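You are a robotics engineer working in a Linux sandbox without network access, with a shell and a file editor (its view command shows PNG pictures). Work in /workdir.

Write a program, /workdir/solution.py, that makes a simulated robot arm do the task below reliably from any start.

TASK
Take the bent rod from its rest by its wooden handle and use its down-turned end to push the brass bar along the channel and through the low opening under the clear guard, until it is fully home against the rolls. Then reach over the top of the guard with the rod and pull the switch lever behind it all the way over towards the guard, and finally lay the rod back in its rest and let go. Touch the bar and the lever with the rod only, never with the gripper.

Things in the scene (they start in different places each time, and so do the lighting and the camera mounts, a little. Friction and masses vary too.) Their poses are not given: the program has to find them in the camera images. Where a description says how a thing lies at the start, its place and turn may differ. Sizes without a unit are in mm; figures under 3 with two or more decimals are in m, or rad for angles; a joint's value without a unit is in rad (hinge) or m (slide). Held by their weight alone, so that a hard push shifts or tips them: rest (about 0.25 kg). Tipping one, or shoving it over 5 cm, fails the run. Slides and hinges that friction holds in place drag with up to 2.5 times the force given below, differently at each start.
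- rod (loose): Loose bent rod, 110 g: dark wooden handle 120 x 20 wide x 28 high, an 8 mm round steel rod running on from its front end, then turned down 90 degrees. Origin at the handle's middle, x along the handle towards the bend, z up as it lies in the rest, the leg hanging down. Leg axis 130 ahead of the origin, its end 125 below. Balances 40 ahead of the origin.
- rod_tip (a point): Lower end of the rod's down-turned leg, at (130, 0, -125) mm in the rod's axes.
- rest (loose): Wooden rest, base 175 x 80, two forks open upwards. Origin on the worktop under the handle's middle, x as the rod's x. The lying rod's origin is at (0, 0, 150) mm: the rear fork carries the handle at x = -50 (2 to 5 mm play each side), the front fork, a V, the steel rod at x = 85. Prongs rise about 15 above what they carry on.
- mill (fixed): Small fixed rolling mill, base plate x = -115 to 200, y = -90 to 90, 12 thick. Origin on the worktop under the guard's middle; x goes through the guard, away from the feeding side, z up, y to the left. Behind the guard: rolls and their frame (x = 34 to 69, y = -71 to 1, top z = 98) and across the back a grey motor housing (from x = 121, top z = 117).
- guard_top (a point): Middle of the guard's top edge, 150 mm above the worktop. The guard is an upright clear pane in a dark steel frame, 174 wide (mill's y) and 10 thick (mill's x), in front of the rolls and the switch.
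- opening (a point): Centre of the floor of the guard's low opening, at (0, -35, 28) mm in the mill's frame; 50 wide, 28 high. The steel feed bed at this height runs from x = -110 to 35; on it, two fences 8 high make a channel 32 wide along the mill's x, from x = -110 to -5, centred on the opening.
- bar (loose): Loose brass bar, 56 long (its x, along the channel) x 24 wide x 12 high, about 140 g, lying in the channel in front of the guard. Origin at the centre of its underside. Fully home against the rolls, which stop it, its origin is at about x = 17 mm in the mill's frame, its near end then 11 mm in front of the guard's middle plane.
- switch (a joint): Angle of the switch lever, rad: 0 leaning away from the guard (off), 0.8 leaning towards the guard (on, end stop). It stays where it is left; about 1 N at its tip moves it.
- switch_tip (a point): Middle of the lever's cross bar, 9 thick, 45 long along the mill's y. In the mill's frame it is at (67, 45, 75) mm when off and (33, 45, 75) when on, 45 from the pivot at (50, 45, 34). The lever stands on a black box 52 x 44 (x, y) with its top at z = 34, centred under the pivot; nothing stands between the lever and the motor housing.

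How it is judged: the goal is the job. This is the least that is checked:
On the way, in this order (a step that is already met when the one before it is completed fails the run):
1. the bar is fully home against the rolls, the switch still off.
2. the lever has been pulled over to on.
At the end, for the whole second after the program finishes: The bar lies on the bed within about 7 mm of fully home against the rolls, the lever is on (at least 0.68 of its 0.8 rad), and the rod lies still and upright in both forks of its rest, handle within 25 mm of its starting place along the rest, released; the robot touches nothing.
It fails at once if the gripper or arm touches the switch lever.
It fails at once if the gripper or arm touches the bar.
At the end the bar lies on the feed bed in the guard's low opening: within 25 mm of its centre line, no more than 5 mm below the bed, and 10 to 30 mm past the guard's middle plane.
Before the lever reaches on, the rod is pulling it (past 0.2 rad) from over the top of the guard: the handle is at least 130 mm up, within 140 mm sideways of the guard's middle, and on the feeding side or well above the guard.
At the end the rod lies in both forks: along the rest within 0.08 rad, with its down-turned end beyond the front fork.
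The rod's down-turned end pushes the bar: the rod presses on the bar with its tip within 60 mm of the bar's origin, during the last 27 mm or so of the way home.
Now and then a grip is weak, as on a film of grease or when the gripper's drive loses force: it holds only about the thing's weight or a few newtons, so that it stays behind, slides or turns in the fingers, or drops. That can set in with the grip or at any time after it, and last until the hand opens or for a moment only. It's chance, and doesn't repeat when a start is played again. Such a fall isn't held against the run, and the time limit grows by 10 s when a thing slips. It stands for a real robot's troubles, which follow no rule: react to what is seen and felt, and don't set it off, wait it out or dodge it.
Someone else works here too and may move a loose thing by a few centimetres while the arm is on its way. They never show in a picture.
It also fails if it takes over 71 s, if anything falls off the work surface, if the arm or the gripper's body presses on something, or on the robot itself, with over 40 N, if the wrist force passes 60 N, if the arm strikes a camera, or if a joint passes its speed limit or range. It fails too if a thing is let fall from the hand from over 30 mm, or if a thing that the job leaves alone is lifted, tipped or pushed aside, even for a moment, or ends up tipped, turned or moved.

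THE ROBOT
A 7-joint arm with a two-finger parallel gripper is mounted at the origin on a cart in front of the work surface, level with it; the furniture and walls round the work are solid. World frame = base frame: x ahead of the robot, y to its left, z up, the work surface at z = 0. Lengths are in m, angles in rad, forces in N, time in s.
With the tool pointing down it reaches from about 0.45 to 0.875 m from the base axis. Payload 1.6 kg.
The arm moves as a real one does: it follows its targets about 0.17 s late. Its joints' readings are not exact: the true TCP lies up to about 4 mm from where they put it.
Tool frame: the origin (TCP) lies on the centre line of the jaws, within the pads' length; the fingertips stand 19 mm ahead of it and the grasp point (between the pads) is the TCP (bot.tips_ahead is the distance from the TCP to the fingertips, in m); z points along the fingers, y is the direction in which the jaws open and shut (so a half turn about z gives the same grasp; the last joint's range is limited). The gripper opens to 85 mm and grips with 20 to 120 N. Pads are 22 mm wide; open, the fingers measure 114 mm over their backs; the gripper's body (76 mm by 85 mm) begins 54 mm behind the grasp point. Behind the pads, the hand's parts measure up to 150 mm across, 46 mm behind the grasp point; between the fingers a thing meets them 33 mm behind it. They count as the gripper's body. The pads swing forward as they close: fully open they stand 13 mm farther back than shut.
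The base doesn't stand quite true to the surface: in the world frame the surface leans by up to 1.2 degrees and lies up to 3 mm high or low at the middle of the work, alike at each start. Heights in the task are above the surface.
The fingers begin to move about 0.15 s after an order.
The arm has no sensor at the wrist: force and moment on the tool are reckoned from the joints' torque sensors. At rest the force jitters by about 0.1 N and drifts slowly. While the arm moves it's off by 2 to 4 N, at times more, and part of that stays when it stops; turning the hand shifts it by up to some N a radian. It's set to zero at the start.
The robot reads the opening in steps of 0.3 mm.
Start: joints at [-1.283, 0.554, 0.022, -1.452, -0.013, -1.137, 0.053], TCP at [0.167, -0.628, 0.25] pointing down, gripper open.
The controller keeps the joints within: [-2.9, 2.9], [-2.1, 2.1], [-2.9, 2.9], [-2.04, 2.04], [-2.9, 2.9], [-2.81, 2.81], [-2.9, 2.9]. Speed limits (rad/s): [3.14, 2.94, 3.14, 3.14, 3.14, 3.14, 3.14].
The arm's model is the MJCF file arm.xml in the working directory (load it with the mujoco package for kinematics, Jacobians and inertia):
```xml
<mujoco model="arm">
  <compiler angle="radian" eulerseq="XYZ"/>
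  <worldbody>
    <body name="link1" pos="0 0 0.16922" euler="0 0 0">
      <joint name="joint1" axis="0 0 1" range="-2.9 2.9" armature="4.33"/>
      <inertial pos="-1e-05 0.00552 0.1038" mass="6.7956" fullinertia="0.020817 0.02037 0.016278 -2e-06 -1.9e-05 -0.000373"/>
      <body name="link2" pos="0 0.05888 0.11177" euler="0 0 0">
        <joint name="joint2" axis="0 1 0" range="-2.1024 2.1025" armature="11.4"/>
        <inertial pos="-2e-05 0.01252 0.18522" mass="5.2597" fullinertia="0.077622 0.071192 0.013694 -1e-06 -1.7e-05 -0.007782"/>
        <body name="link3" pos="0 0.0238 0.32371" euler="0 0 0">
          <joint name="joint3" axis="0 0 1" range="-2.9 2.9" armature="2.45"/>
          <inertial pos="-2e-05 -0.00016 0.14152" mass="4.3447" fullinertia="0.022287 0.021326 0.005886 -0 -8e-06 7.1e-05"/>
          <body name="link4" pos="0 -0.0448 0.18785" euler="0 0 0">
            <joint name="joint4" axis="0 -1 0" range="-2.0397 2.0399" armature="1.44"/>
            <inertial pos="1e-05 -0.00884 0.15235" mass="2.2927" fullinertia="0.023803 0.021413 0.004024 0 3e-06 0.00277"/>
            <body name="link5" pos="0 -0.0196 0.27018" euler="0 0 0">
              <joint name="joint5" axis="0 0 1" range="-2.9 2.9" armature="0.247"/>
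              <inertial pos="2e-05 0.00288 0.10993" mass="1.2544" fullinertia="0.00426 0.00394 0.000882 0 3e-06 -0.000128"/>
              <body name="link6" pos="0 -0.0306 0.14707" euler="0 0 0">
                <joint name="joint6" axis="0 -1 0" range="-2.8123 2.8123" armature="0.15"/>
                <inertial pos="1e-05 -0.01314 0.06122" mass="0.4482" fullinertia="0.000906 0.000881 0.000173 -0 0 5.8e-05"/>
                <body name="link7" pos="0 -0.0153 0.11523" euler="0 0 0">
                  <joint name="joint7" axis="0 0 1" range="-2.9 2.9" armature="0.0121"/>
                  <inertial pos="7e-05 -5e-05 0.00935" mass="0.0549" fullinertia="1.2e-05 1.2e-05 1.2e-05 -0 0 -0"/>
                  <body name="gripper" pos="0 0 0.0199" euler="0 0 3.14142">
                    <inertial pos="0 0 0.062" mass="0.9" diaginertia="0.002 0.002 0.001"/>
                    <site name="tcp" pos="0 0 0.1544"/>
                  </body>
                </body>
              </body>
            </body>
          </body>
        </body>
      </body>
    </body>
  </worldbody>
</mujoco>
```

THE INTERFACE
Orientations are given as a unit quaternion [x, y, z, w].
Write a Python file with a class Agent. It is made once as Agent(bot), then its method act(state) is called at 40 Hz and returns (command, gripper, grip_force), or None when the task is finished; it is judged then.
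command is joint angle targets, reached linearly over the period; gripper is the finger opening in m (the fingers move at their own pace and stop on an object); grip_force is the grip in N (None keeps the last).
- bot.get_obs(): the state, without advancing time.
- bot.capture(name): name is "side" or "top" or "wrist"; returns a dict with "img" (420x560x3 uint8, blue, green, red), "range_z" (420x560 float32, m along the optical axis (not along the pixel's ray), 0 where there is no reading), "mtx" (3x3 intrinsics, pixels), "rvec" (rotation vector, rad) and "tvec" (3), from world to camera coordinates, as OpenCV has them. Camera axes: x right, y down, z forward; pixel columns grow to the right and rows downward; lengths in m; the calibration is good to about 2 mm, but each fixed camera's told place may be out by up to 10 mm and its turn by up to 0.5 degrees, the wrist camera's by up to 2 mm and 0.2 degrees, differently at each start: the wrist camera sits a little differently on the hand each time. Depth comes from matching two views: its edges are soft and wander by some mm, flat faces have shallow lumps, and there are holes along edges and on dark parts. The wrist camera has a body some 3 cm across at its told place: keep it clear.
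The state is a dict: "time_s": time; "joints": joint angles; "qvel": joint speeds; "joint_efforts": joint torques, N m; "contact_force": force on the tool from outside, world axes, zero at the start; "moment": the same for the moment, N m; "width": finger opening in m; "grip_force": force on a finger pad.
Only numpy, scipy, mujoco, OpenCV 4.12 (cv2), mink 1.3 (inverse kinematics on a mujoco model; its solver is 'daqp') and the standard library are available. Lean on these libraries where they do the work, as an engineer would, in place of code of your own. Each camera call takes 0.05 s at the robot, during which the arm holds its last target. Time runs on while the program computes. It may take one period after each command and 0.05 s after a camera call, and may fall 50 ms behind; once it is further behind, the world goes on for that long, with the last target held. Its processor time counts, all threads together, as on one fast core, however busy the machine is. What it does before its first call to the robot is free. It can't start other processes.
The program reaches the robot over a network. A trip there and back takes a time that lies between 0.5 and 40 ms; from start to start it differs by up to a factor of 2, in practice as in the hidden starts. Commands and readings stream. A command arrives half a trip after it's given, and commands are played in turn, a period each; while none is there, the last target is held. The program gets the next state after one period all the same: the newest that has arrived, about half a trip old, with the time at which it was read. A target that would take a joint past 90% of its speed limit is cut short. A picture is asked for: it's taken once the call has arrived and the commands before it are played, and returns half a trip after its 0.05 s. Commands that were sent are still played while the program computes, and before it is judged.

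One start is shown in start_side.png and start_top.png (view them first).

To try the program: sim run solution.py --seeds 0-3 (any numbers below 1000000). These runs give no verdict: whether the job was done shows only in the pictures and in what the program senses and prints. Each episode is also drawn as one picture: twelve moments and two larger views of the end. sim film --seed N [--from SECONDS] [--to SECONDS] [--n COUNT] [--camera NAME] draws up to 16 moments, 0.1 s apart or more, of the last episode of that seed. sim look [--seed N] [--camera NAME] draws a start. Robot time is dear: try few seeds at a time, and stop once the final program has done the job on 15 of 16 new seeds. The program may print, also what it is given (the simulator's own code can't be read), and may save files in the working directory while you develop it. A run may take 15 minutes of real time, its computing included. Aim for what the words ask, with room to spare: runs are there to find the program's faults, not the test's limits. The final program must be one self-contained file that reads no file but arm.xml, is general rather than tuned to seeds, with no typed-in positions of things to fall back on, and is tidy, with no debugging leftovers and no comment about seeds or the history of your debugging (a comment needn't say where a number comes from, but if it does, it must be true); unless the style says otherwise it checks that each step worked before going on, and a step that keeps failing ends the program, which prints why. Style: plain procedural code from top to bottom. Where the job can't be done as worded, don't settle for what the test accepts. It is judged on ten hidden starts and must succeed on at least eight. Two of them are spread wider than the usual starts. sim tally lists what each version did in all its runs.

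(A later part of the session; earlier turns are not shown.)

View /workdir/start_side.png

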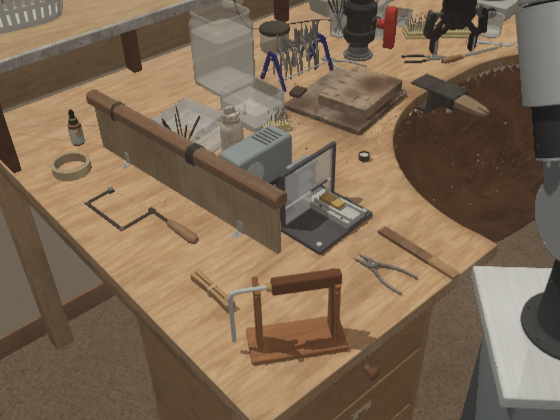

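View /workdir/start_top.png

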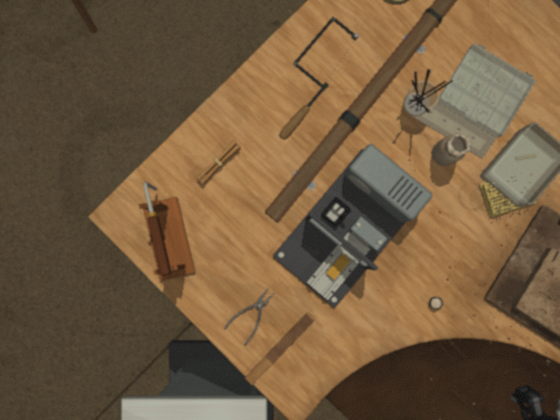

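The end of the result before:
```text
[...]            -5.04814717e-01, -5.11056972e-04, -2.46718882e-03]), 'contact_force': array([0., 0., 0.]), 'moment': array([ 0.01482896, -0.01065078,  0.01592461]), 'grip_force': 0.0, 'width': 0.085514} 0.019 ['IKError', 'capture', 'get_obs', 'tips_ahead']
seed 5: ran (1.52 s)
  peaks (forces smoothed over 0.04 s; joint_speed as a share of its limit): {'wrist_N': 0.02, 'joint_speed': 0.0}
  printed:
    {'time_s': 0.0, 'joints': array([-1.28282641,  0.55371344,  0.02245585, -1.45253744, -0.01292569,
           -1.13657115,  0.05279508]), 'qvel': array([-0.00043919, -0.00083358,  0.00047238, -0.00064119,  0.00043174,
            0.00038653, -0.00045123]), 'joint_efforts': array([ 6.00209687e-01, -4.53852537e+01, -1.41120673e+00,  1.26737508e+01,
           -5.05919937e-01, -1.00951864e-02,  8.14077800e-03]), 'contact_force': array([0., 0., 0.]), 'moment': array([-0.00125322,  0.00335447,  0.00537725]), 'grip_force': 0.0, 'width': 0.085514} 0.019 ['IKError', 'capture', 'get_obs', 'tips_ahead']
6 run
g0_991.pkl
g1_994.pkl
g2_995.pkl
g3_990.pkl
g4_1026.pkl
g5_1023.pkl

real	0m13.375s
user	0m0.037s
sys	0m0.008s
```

```bash
cd /workdir; cat > u.py <<'E'
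import numpy as np, cv2, pickle, glob, mujoco
from scipy.spatial.transform import Rotation as Rot
np.set_printoptions(precision=4,suppress=True,linewidth=150)
def cloud(c):
    z=c['range_z'];K=c['mtx'];R=cv2.Rodrigues(np.array(c['rvec'],float))[0];t=np.array(c['tvec']).ravel()
    v,u=np.mgrid[:z.shape[0],:z.shape[1]]
    P=np.stack([(u-K[0,2])/K[0,0]*z,(v-K[1,2])/K[1,1]*z,z],-1)
    return (P-t)@R, z>0
def campose(c):
    R=cv2.Rodrigues(np.array(c['rvec'],float))[0];t=np.array(c['tvec']).ravel()
    return R.T,-R.T@t
def hm(c,lo=-.02,hi=.2):
    P,ok=cloud(c); h=cv2.applyColorMap(np.clip((P[...,2]-lo)/(hi-lo)*255,0,255).astype('u1'),cv2.COLORMAP_TURBO);h[~ok]=0
    return h
m=mujoco.MjModel.from_xml_path('arm.xml');dd=mujoco.MjData(m)
def fk(q):
    dd.qpos[:]=q;mujoco.mj_kinematics(m,dd);return dd.site_xmat[0].reshape(3,3).copy(),dd.site_xpos[0].copy()
E
python -c "
from u import *
fs=sorted(glob.glob('d/g*'))
for f in fs[:3]:
  d=pickle.load(open(f,'rb'))
  for n in ('side','top','wrist'):
    R,p=campose(d[n]);print(n,p,R[:,2],d[n]['mtx'].ravel())
  Rt,pt=fk(d['st']['joints']);print(Rt,pt);print(Rt.T@R,Rt.T@(p-pt))
d=pickle.load(open(fs[0],'rb'))
cv2.imwrite('m.png',np.vstack([np.hstack([d[n]['img'],hm(d[n])]) for n in ('side','top','wrist')]))
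o=[]
for f in fs:
  d=pickle.load(open(f,'rb'));o.append(np.hstack([d['top']['img'],hm(d['top'])]))
cv2.imwrite('m2.png',np.vstack([np.hstack(o[i:i+2]) for i in (0,2,4)]))
"
```

View /workdir/m.png

View /workdir/m2.png

```text
side [0.4831 0.8559 0.9554] [ 0.038  -0.7758 -0.6299] [655.2998   0.     282.6269   0.     655.2998 209.8518   0.       0.       1.    ]
top [ 0.4874 -0.1697  1.418 ] [ 0.0272 -0.0017 -0.9996] [638.9234   0.     268.2541   0.     638.9234 210.4121   0.       0.       1.    ]
wrist [ 0.2077 -0.7014  0.3723] [-0.0807  0.3068 -0.9484] [294.7177   0.     276.9359   0.     294.7177 205.6442   0.       0.       1.    ]
[[ 0.257  -0.9664 -0.0002]
 [-0.9664 -0.257   0.0011]
 [-0.0011 -0.     -1.    ]] [ 0.1669 -0.6277  0.2499]
[[-0.0002 -0.9487 -0.3162]
 [ 1.      0.     -0.0008]
 [ 0.0008 -0.3162  0.9487]] [ 0.0816 -0.0205 -0.1226]
side [0.4648 0.8527 0.9489] [ 0.0656 -0.7697 -0.635 ] [655.2998   0.     282.6269   0.     655.2998 209.8518   0.       0.       1.    ]
top [ 0.4924 -0.1794  1.4453] [ 0.0349  0.0025 -0.9994] [638.9234   0.     268.2541   0.     638.9234 210.4121   0.       0.       1.    ]
wrist [ 0.2077 -0.7014  0.3723] [-0.0807  0.3068 -0.9484] [294.7177   0.     276.9359   0.     294.7177 205.6442   0.       0.       1.    ]
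[[ 0.257  -0.9664 -0.0002]
 [-0.9664 -0.257   0.0011]
 [-0.0011 -0.     -1.    ]] [ 0.1669 -0.6277  0.2499]
[[-0.0002 -0.9487 -0.3162]
 [ 1.      0.     -0.0008]
 [ 0.0008 -0.3162  0.9487]] [ 0.0816 -0.0205 -0.1226]
side [0.4892 0.8533 0.9511] [ 0.0604 -0.7698 -0.6355] [655.2998   0.     282.6269   0.     655.2998 209.8518   0.       0.       1.    ]
top [ 0.4777 -0.1792  1.4515] [ 0.0508  0.0061 -0.9987] [638.9234   0.     268.2541   0.     638.9234 210.4121   0.       0.       1.    ]
wrist [ 0.2077 -0.7014  0.3723] [-0.0807  0.3068 -0.9484] [294.7177   0.     276.9359   0.     294.7177 205.6442   0.       0.       1.    ]
[[ 0.257  -0.9664 -0.0003]
 [-0.9664 -0.257   0.001 ]
 [-0.0011 -0.     -1.    ]] [ 0.1669 -0.6277  0.2499]
[[-0.0002 -0.9487 -0.3162]
 [ 1.      0.     -0.0008]
 [ 0.0008 -0.3162  0.9487]] [ 0.0816 -0.0205 -0.1226]
```

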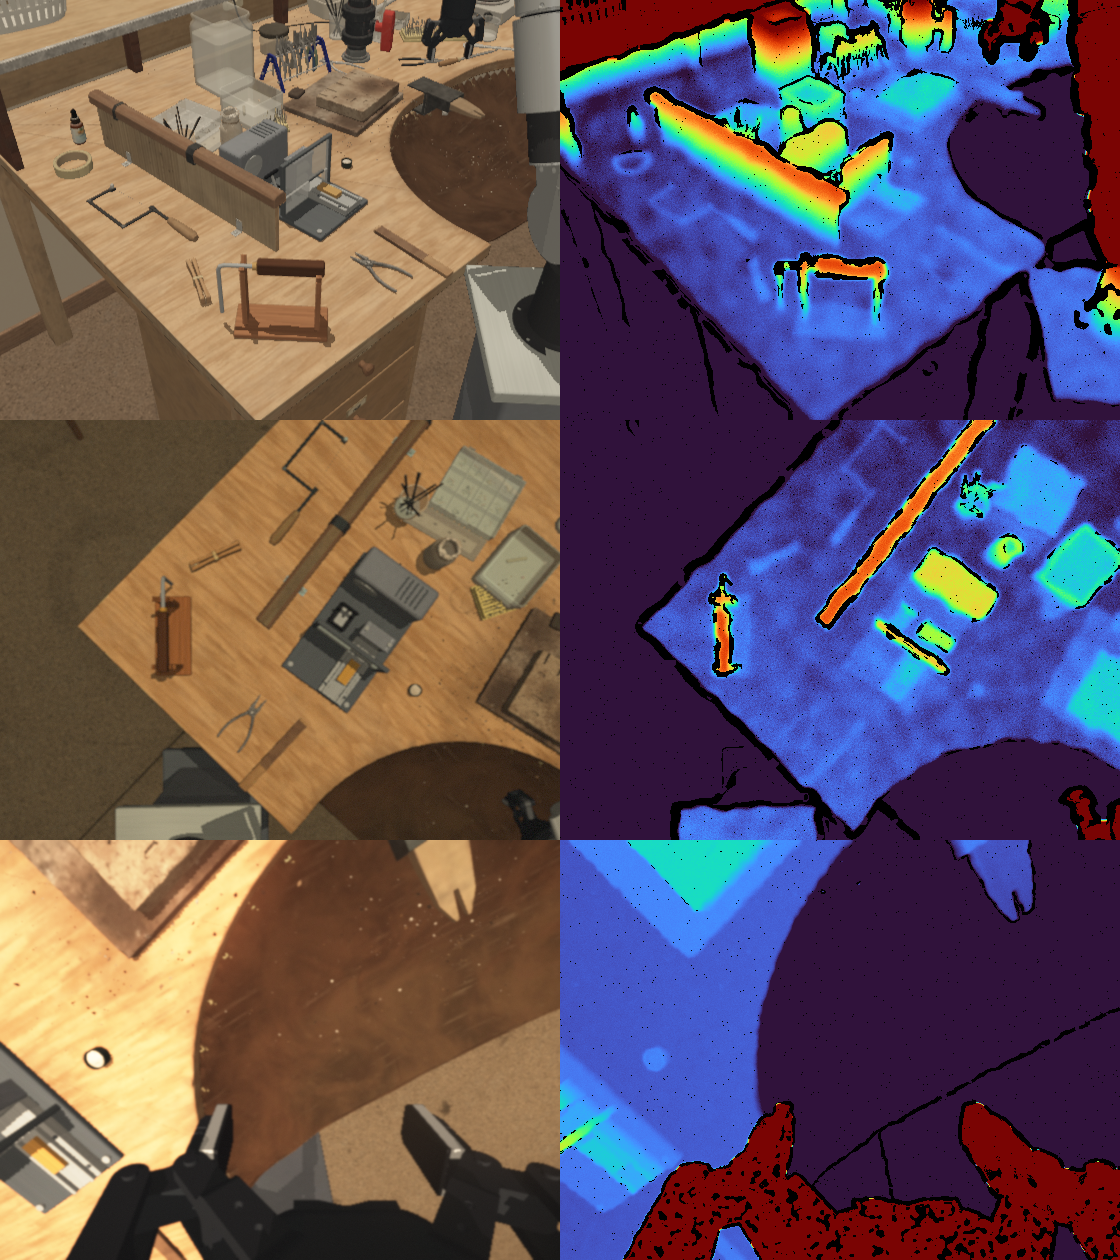

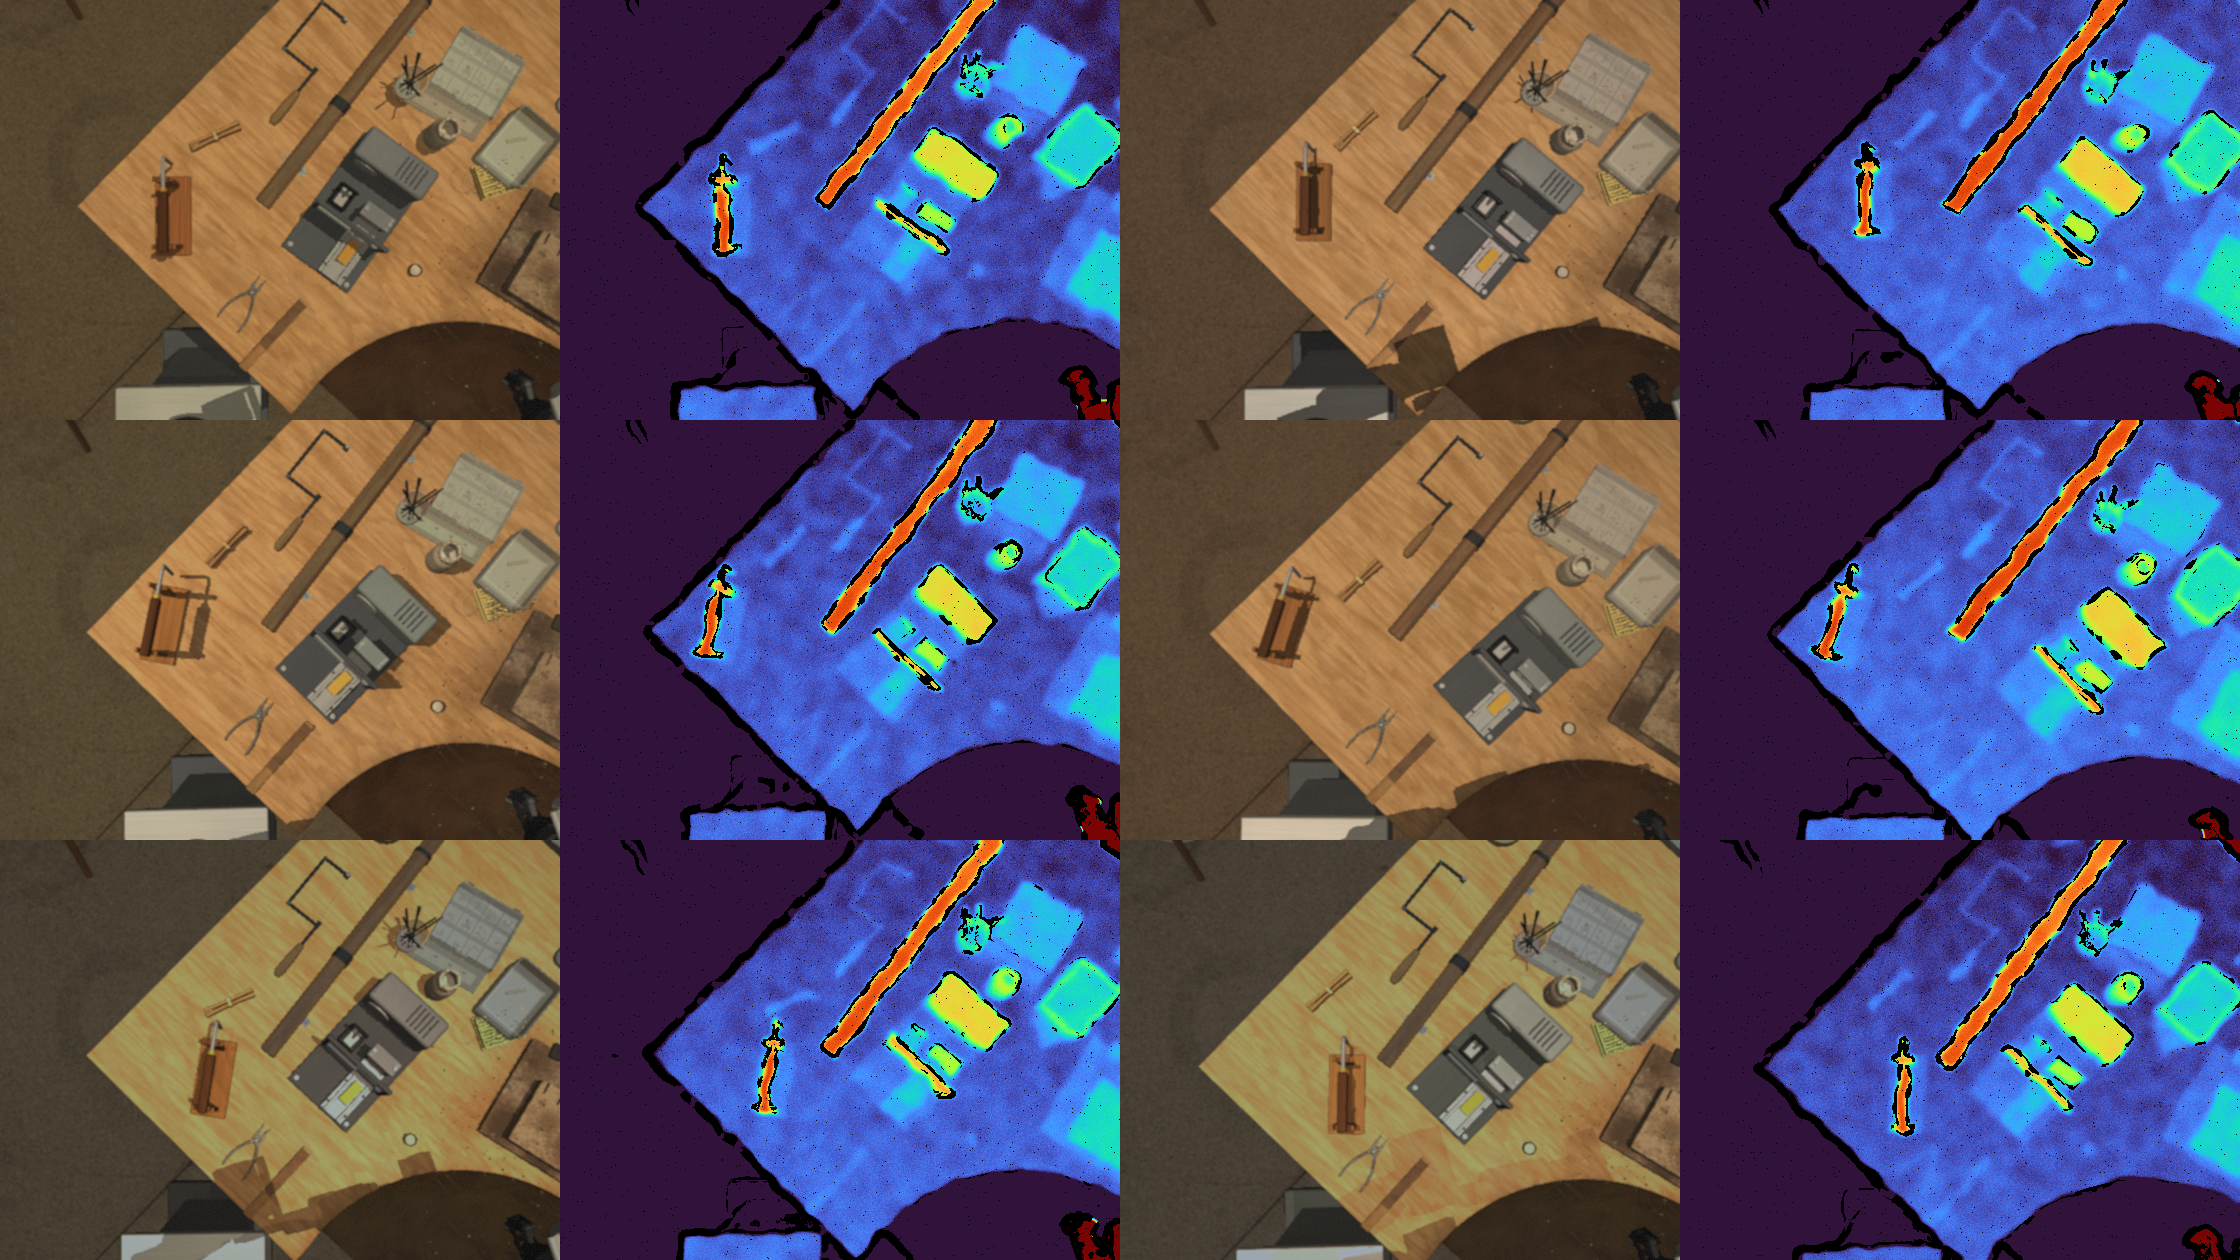

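```bash
cd /workdir; cat > c1.py <<'E'
from u import *
import time
def bench(P):
    P=P[np.abs(P[:,2])<.03][::7]
    keep=np.ones(len(P),bool);A=np.c_[P[:,:2],np.ones(len(P))]
    for tol in (.012,.008,.005,.004,.003,.003):
        c=np.linalg.lstsq(A[keep],P[keep,2],rcond=None)[0]; keep=np.abs(A@c-P[:,2])<tol
    return c
MILL=[(-115,200,-90,90,12),(-110,35,-60,-10,30),(34,69,-71,1,98),(121,195,-85,85,117),(-5,5,-87,87,150),(24,76,23,67,34)]
REST=[(-70,105,-40,40,10),(-60,60,-10,10,164),(60,134,-4,4,154),(78,92,-18,18,160),(-56,-44,-20,20,150)]
C=.004
def hmap(P):
    ij=np.floor((P[:,:2]-[0,-.9])/C).astype(int);ok=(ij>=0).all(1)&(ij<[250,450]).all(1)&(P[:,2]<.22)
    H=np.full((250,450),-1,'f4');np.maximum.at(H,tuple(ij[ok].T),P[ok,2])
    return H
def search(H,boxes,margin):
    W=(H>-1).astype('f4');Hh=np.clip(H,0,None)
    n=int(max(np.hypot(max(abs(b[0]),abs(b[1])),max(abs(b[2]),abs(b[3])))+margin for b in boxes)/1000/C)+1
    gx,gy=np.mgrid[-n:n+1,-n:n+1]*C*1000
    res=[]
    for yaw in np.radians(np.arange(0,360,5)):
        x=np.cos(yaw)*gx+np.sin(yaw)*gy;y=-np.sin(yaw)*gx+np.cos(yaw)*gy
        T=np.zeros(gx.shape,'f4');M=T.copy()
        for b in boxes:
            i=(x>=b[0])&(x<=b[1])&(y>=b[2])&(y<=b[3]);T[i]=np.maximum(T[i],b[4]/1000)
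            M[(x>=b[0]-margin)&(x<=b[1]+margin)&(y>=b[2]-margin)&(y<=b[3]+margin)]=1
        f=lambda a,k:cv2.filter2D(a,-1,k,borderType=cv2.BORDER_CONSTANT)
        s=(2*f(Hh,T)-f(Hh**2,M)-f(W,T*T))/ (T*T).sum()
        s=(2*f(Hh,T))/(f(Hh**2,M)+ f(.5+.5*W,T*T))
        i=np.unravel_index(s.argmax(),s.shape);res.append((s[i],(i[0]+.5)*C,(i[1]+.5)*C-.9,np.degrees(yaw)))
    res.sort(reverse=True);r=np.array(res)
    return r[0],r[np.abs((r[:,3]-r[0,3]+180)%360-180)>40][0]
if __name__=='__main__':
  for f in sorted(glob.glob('d/g*')):
    d=pickle.load(open(f,'rb'));P,ok=cloud(d['top']);P=P[ok];c=bench(P);P[:,2]-=np.c_[P[:,:2],np.ones(len(P))]@c
    Pw,ok=cloud(d['wrist']);print(c,bench(Pw[ok]))
    t=time.time();H=hmap(P);print(search(H,MILL,10),search(H,REST,15),time.time()-t)
E
python c1.py
```

```text
[-0.0193  0.0073  0.0099] [-0.0148 -0.0007  0.0077]
(array([  0.9329,   0.482 ,  -0.346 , 325.    ]), array([  0.8046,   0.742 ,  -0.53  , 145.    ])) (array([0.8326, 0.502 , 0.038 , 5.    ]), array([  0.8159,   0.538 ,   0.042 , 185.    ])) 8.027274370193481
[-0.0202 -0.0046  0.0123] [-0.014  -0.0006  0.0073]
(array([  0.9206,   0.486 ,  -0.398 , 320.    ]), array([  0.821,   0.718,  -0.614, 135.   ])) (array([  0.8442,   0.55  ,  -0.002 , 355.    ]), array([  0.8161,   0.586 ,  -0.006 , 175.    ])) 6.863440036773682
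[-0.015   0.0054  0.0093] [-0.0166 -0.0021  0.0061]
(array([  0.9202,   0.482 ,  -0.33  , 315.    ]), array([  0.7981,   0.706 ,  -0.554 , 135.    ])) (array([  0.849,   0.558,   0.074, 350.   ]), array([  0.8274,   0.594 ,   0.066 , 170.    ])) 6.930302143096924
[-0.02    0.0025  0.0169] [-0.0122 -0.0004  0.007 ]
(array([  0.9103,   0.454 ,  -0.406 , 315.    ]), array([  0.8058,   0.686 ,  -0.618 , 140.    ])) (array([  0.8137,   0.562 ,   0.078 , 345.    ]), array([  0.8028,   0.598 ,   0.066 , 165.    ])) 6.146410942077637
[-0.0198  0.002   0.0136] [-0.0154 -0.0017  0.0059]
(array([  0.917,   0.514,  -0.362, 315.   ]), array([  0.8103,   0.734 ,  -0.586 , 135.    ])) (array([  0.8637,   0.482 ,  -0.046 , 350.    ]), array([  0.8244,   0.514 ,  -0.05  , 170.    ])) 7.208333253860474
[-0.0195  0.0038  0.0092] [-0.0136 -0.      0.0074]
(array([  0.9209,   0.494 ,  -0.366 , 315.    ]), array([  0.8059,   0.718 ,  -0.59  , 135.    ])) (array([  0.8842,   0.458 ,  -0.082 , 355.    ]), array([  0.8602,   0.494 ,  -0.086 , 175.    ])) 8.081068992614746
```

```bash
cd /workdir; cat > ex1.py <<'E'
import numpy as np, cv2, pickle, mujoco, mink, sys,os
sys.path.insert(0,'.')
from scipy.spatial.transform import Rotation as Rot, Slerp
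E
sed -n '4,9p' u.py >> ex1.py; sed -n '3,/^if __name/p' c1.py | head -n -1 | sed 's/^C=.004/C=.005/; s/(250,450)/(200,360)/; s/\[250,450\]/[200,360]/' >> ex1.py; cat >> ex1.py <<'E'
model=mujoco.MjModel.from_xml_path('arm.xml');cfg=mink.Configuration(model)
task=mink.FrameTask('tcp','site',1.,.5,lm_damping=1e-4);post=mink.PostureTask(model,[0,0,.01,0,.002,0,0])
post.set_target(np.zeros(7));lim=[mink.ConfigurationLimit(model)]
def pose(q):
    cfg.update(q);return cfg.get_transform_frame_to_world('tcp','site').as_matrix()
def ik(T,q):
    cfg.update(q);task.set_target(mink.SE3.from_matrix(T))
    for _ in range(3): cfg.integrate_inplace(mink.solve_ik(cfg,[task,post],1.,'daqp',1e-6,limits=lim),1.)
    return cfg.q.copy()
def fr(x,y,z,yaw):
    T=np.eye(4);T[:3,:3]=Rot.from_euler('z',yaw).as_matrix();T[:3,3]=x,y,z;return T
DOWN=np.diag([1.,-1,-1,1])
class Agent:
    def __init__(s,bot): s.bot=bot;s.g=None;s.w=.085;s.log=[];s.caps=[]
    def act(s,st):
        s.st=st
        if s.g is None: s.q=st['joints'].copy();s.g=s.run()
        try: next(s.g)
        except StopIteration:
            pickle.dump((s.caps,s.log),open(f'd/e{os.getpid()}.pkl','wb'));print(os.getpid());return None
        s.log.append((st,s.q.copy()))
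        return s.q,s.w,80.
    def move(s,T,dur):
        A=pose(s.q);sl=Slerp([0,1],Rot.from_matrix([A[:3,:3],T[:3,:3]]));n=int(dur*40)
        for i in range(1,n+1):
            u=i/n;u=u**3*(10-15*u+6*u*u);X=np.eye(4);X[:3,:3]=sl(u).as_matrix();X[:3,3]=A[:3,3]+(T-A)[:3,3]*u
            s.q=ik(X,s.q);yield
        print(np.round(s.q,2),np.round(pose(s.q)[:3,3]-T[:3,3],4))
    def look(s,name):
        for _ in range(20):yield
        s.caps.append((name,s.bot.capture('wrist'),s.st))
    def run(s):
        P,ok=cloud(s.bot.capture('top'));P=P[ok];c=bench(P);P[:,2]-=np.c_[P[:,:2],np.ones(len(P))]@c
        H=hmap(P);m=search(H,MILL,10)[0];r=search(H,REST,15)[0];print(m,r)
        M=fr(m[1],m[2],0,np.radians(m[3]));R=fr(r[1],r[2],0,np.radians(r[3]))
        yield from s.move(fr(0,0,.05,0)@pose(s.q),.6)
        yield from s.move(M@fr(.0,0,.30,0)@DOWN,1.8);yield from s.look('m0')
        yield from s.move(M@fr(-.06,-.03,.21,0)@DOWN,1.2);yield from s.look('m1')
        yield from s.move(M@fr(-.12,-.03,.24,0)@DOWN,1.2);yield from s.look('m2')
        yield from s.move(M@fr(.03,.0,.22,0)@DOWN,1.2);yield from s.look('m3')
        yield from s.move(M@fr(-.03,-.07,.22,1.)@DOWN,1.5);yield from s.look('m4')
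        yield from s.move(M@fr(0,0,.3,.5)@DOWN,1.2)
        yield from s.move(R@fr(0,0,.3,0)@DOWN,1.8);yield from s.look('r0')
        yield from s.move(R@fr(-.02,0,.24,0)@DOWN,1);yield from s.look('r1')
        yield from s.move(R@fr(.04,0,.22,0)@DOWN,1);yield from s.look('r2')
        yield from s.move(R@fr(.035,0,.153,0)@DOWN,1);yield from s.look('r3')
        s.w=0
        for _ in range(30):yield
        yield from s.look('r4')
        yield from s.move(R@fr(.035,0,.22,0)@DOWN,1);yield from s.look('r5')
        yield from s.move(R@fr(-.02,0,.33,0)@DOWN,1.2);yield from s.look('r6')
        yield from s.move(M@fr(-.1,-.035,.33,1)@fr(-.095,0,0,0)@DOWN,2);yield from s.look('h0')
        yield from s.move(M@fr(-.1,-.035,.2,1)@fr(-.095,0,0,0)@DOWN,1.4);yield from s.look('h1')
E
sim run ex1.py --seeds 0; ls d pics
```

```text
seed 0: stopped at 0.00 s: the program stopped with an error, or used up its computing time (0.0 s)
  peaks (forces smoothed over 0.04 s; joint_speed as a share of its limit): {'wrist_N': 0.0, 'joint_speed': 0.0}
  printed:
    Traceback (most recent call last):
      File "/workdir/ex1.py", line 10
        def bench(P):
        ^^^
    IndentationError: expected an indented block after function definition on line 9
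1 run
d:
g0_991.pkl
g1_994.pkl
g2_995.pkl
g3_990.pkl
g4_1026.pkl
g5_1023.pkl

pics:
look_1.png
look_2.png
look_3.png
look_4.png
look_5.png
look_6.png
look_7.png
```

```bash
cd /workdir; sed -i 9d ex1.py; python -c "import ex1" && sim run ex1.py --seeds 0; ls d pics
```

```text
seed 0: ran (32.19 s, 2.86 s of it while the program computed)
  peaks (forces smoothed over 0.04 s; joint_speed as a share of its limit): {'wrist_N': 8.67, 'joint_speed': 0.48}
  printed:
    [  0.91293585   0.4525      -0.4075     315.        ] [8.04767251e-01 5.62500000e-01 7.25000000e-02 3.45000000e+02]
    [-1.27  0.52  0.   -1.38  0.   -1.24  0.04] [-0. -0.  0.]
    [-0.69  0.45  0.   -1.5   0.   -1.19  0.1 ] [-0.  0. -0.]
    [-0.73  0.43 -0.   -1.78  0.   -0.94  0.05] [ 0. -0.  0.]
    [-0.73  0.29 -0.   -1.9   0.   -0.95  0.06] [0. 0. 0.]
    [-0.69  0.57  0.   -1.51 -0.   -1.06  0.09] [-0.  0. -0.]
    [-0.8   0.47  0.   -1.69 -0.   -0.99 -1.02] [-0.  0. -0.]
    [-0.69  0.45 -0.   -1.5   0.   -1.19 -0.4 ] [ 0. -0.  0.]
    [ 0.18  0.37  0.   -1.62  0.   -1.16  0.44] [-0. -0. -0.]
    [ 0.19  0.39 -0.   -1.74  0.   -1.    0.45] [ 0.  0. -0.]
    [ 0.15  0.51  0.   -1.62 -0.   -1.02  0.41] [-0. -0. -0.]
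    [ 0.15  0.58 -0.   -1.69  0.   -0.88  0.41] [-0.  0.  0.]
    [ 0.15  0.5   0.   -1.63 -0.   -1.01  0.41] [-0. -0. -0.]
    [ 0.19  0.31  0.   -1.62  0.   -1.21  0.45] [-0. -0. -0.]
    [-0.91  0.16 -0.   -1.82  0.   -1.16 -1.12] [0. 0. 0.]
    [-0.91  0.3  -0.   -2.    0.   -0.84 -1.12] [ 0.  0. -0.]
    1149
seed 0 drawn, picture: /workdir/pics/film_8_0.png
1 run
d:
e1149.pkl
g0_991.pkl
g1_994.pkl
g2_995.pkl
g3_990.pkl
g4_1026.pkl
g5_1023.pkl

pics:
film_8_0.png
look_1.png
look_2.png
look_3.png
look_4.png
look_5.png
look_6.png
look_7.png
```

```bash
cd /workdir; python -c "
from u import *
caps,log=pickle.load(open('d/e1149.pkl','rb'))
o=[np.hstack([c['img'],hm(c)]) for n,c,s in caps]
print([n for n,c,s in caps])
cv2.imwrite('m.png',np.vstack([np.hstack(o[i:i+2]) for i in (0,2,4)]))
cv2.imwrite('m2.png',np.vstack([np.hstack(o[i:i+2]) for i in (6,8,10,12)]))
for n,c,s in caps: print(n,s['contact_force'],s['moment'],s['width'],s['grip_force'])
"
```

View /workdir/m.png

View /workdir/m2.png

View /workdir/pics/film_8_0.png

```text
['m0', 'm1', 'm2', 'm3', 'm4', 'r0', 'r1', 'r2', 'r3', 'r4', 'r5', 'r6', 'h0', 'h1']
m0 [-5.2108 -0.3081 -1.3435] [-0.0547  0.9553  0.116 ] 0.084942 0.0
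m1 [-2.9247  0.788  -1.0026] [0.1053 0.5431 0.1135] 0.084942 0.0
m2 [-5.2839 -0.8368 -0.7187] [-0.1724  0.9089  0.0947] 0.084942 0.0
m3 [-5.8704  0.8245 -1.1082] [0.1269 1.0174 0.1783] 0.084942 0.0
m4 [-7.5665 -5.5312 -0.333 ] [-0.9646  1.285   0.3694] 0.084942 0.0
r0 [-7.641  -1.8785 -2.1578] [-0.3944  1.3522  0.2818] 0.084942 0.0
r1 [-6.0264 -2.2057  0.3347] [-0.3619  1.0391  0.1974] 0.084942 0.0
r2 [-7.2272 -0.4393  0.7931] [-0.0164  1.2062  0.3102] 0.084942 0.0
r3 [-8.2327 -1.0237  0.8235] [-0.1547  1.3609  0.3081] 0.084942 0.0
r4 [-7.9528 -0.5502  9.0725] [-0.0586  1.4278  0.3696] 0.018876 77.21976041793823
r5 [-6.7014 -2.8453 -4.357 ] [-0.5992  1.212   0.2032] 0.018876 77.16808319091797
r6 [-8.2045 -2.6434 -0.9506] [-0.4382  1.3841  0.2738] 0.018876 77.1672785282135
h0 [-7.7003 -3.4539 -2.0869] [-0.6534  1.2809  0.3493] 0.018876 77.25595593452454
h1 [-7.7145 -4.9331 -0.6611] [-0.8319  1.2799  0.3364] 0.018876 77.23693370819092
```

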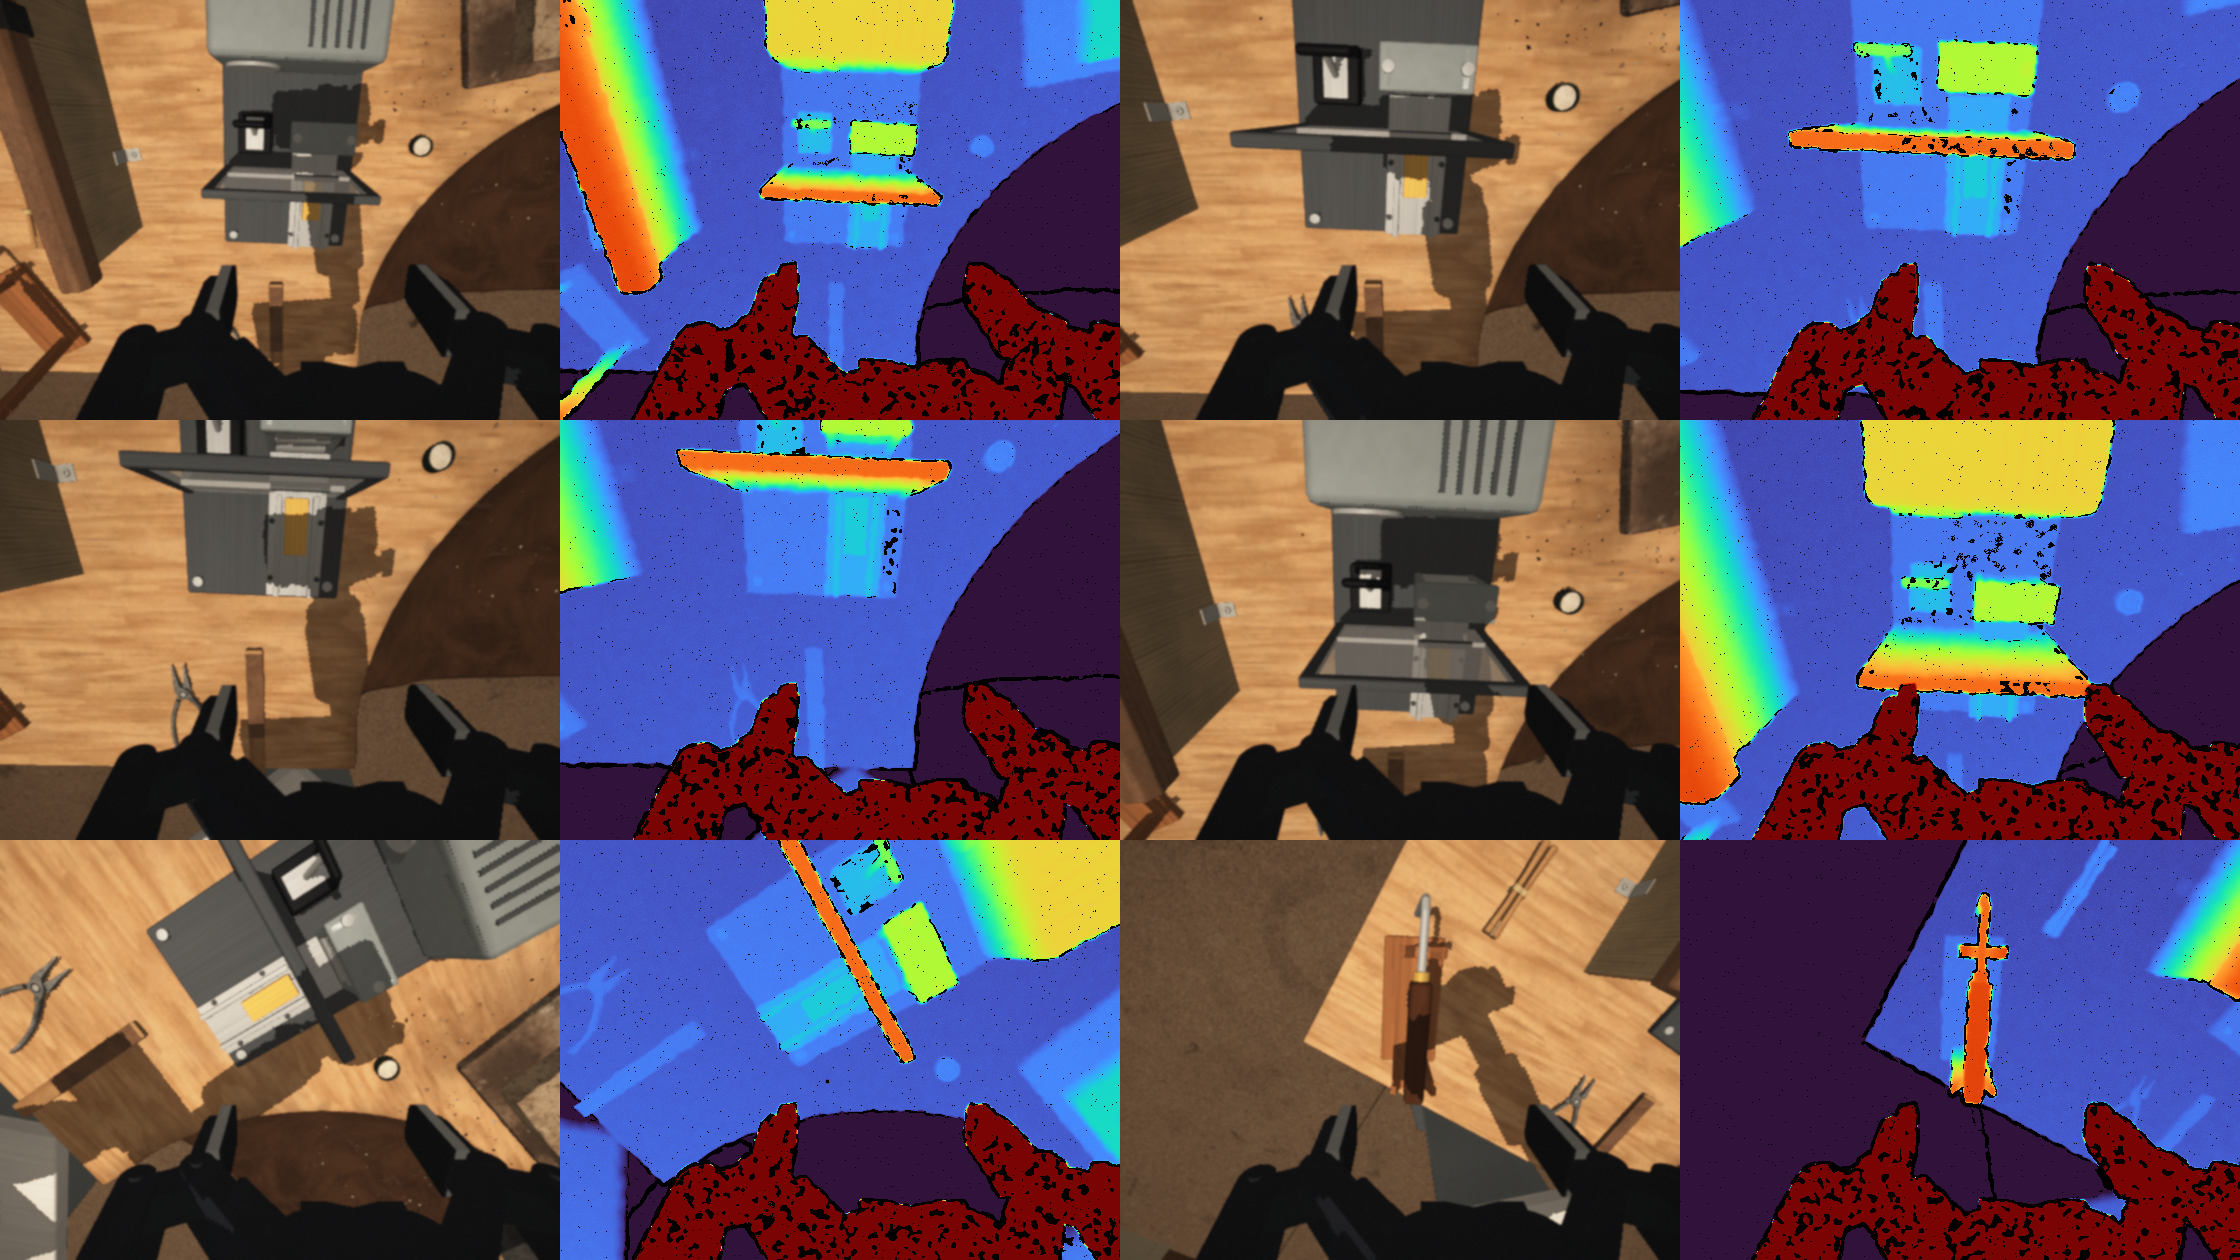

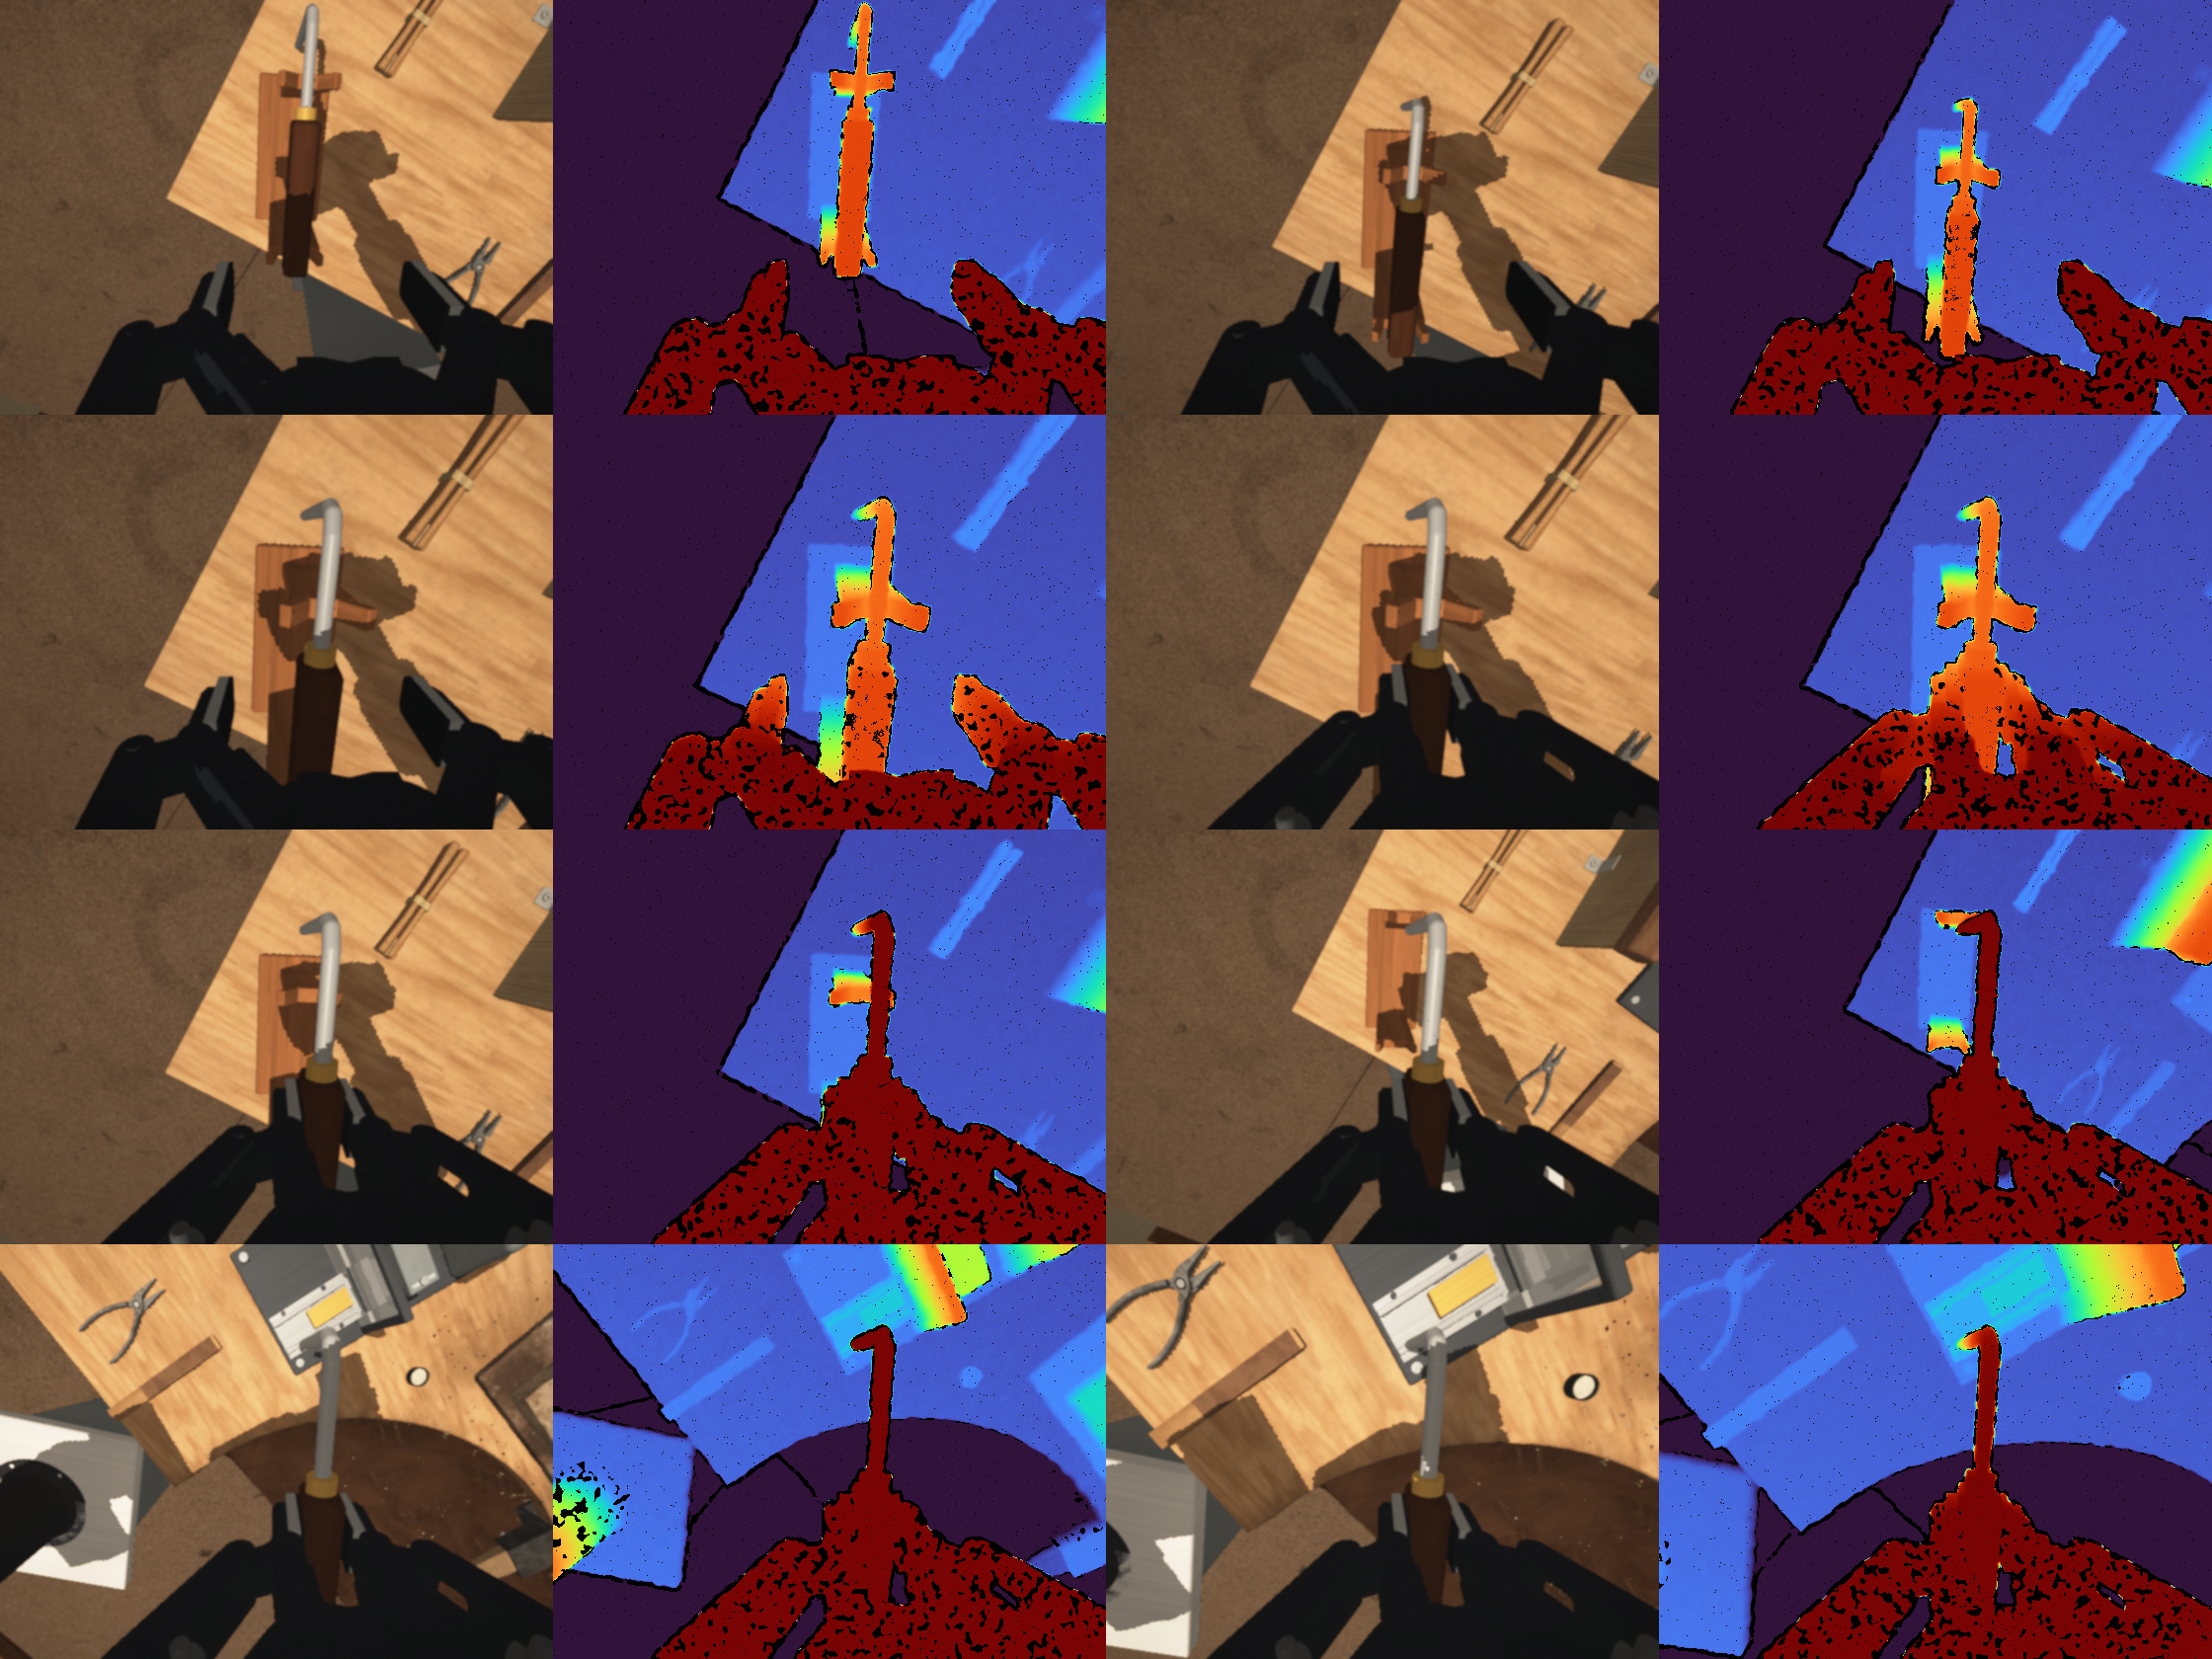

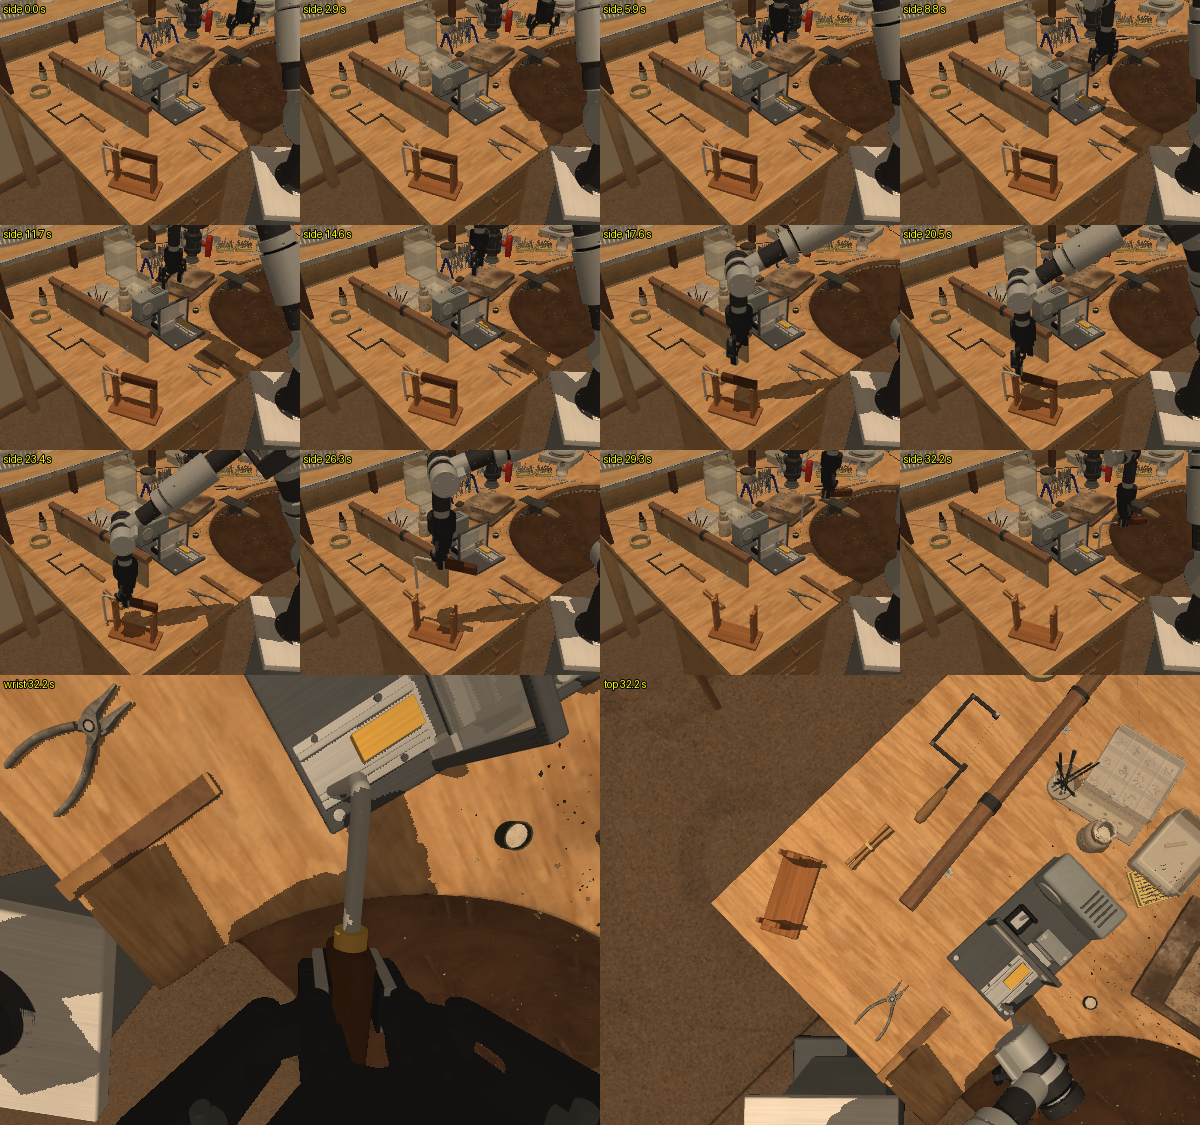

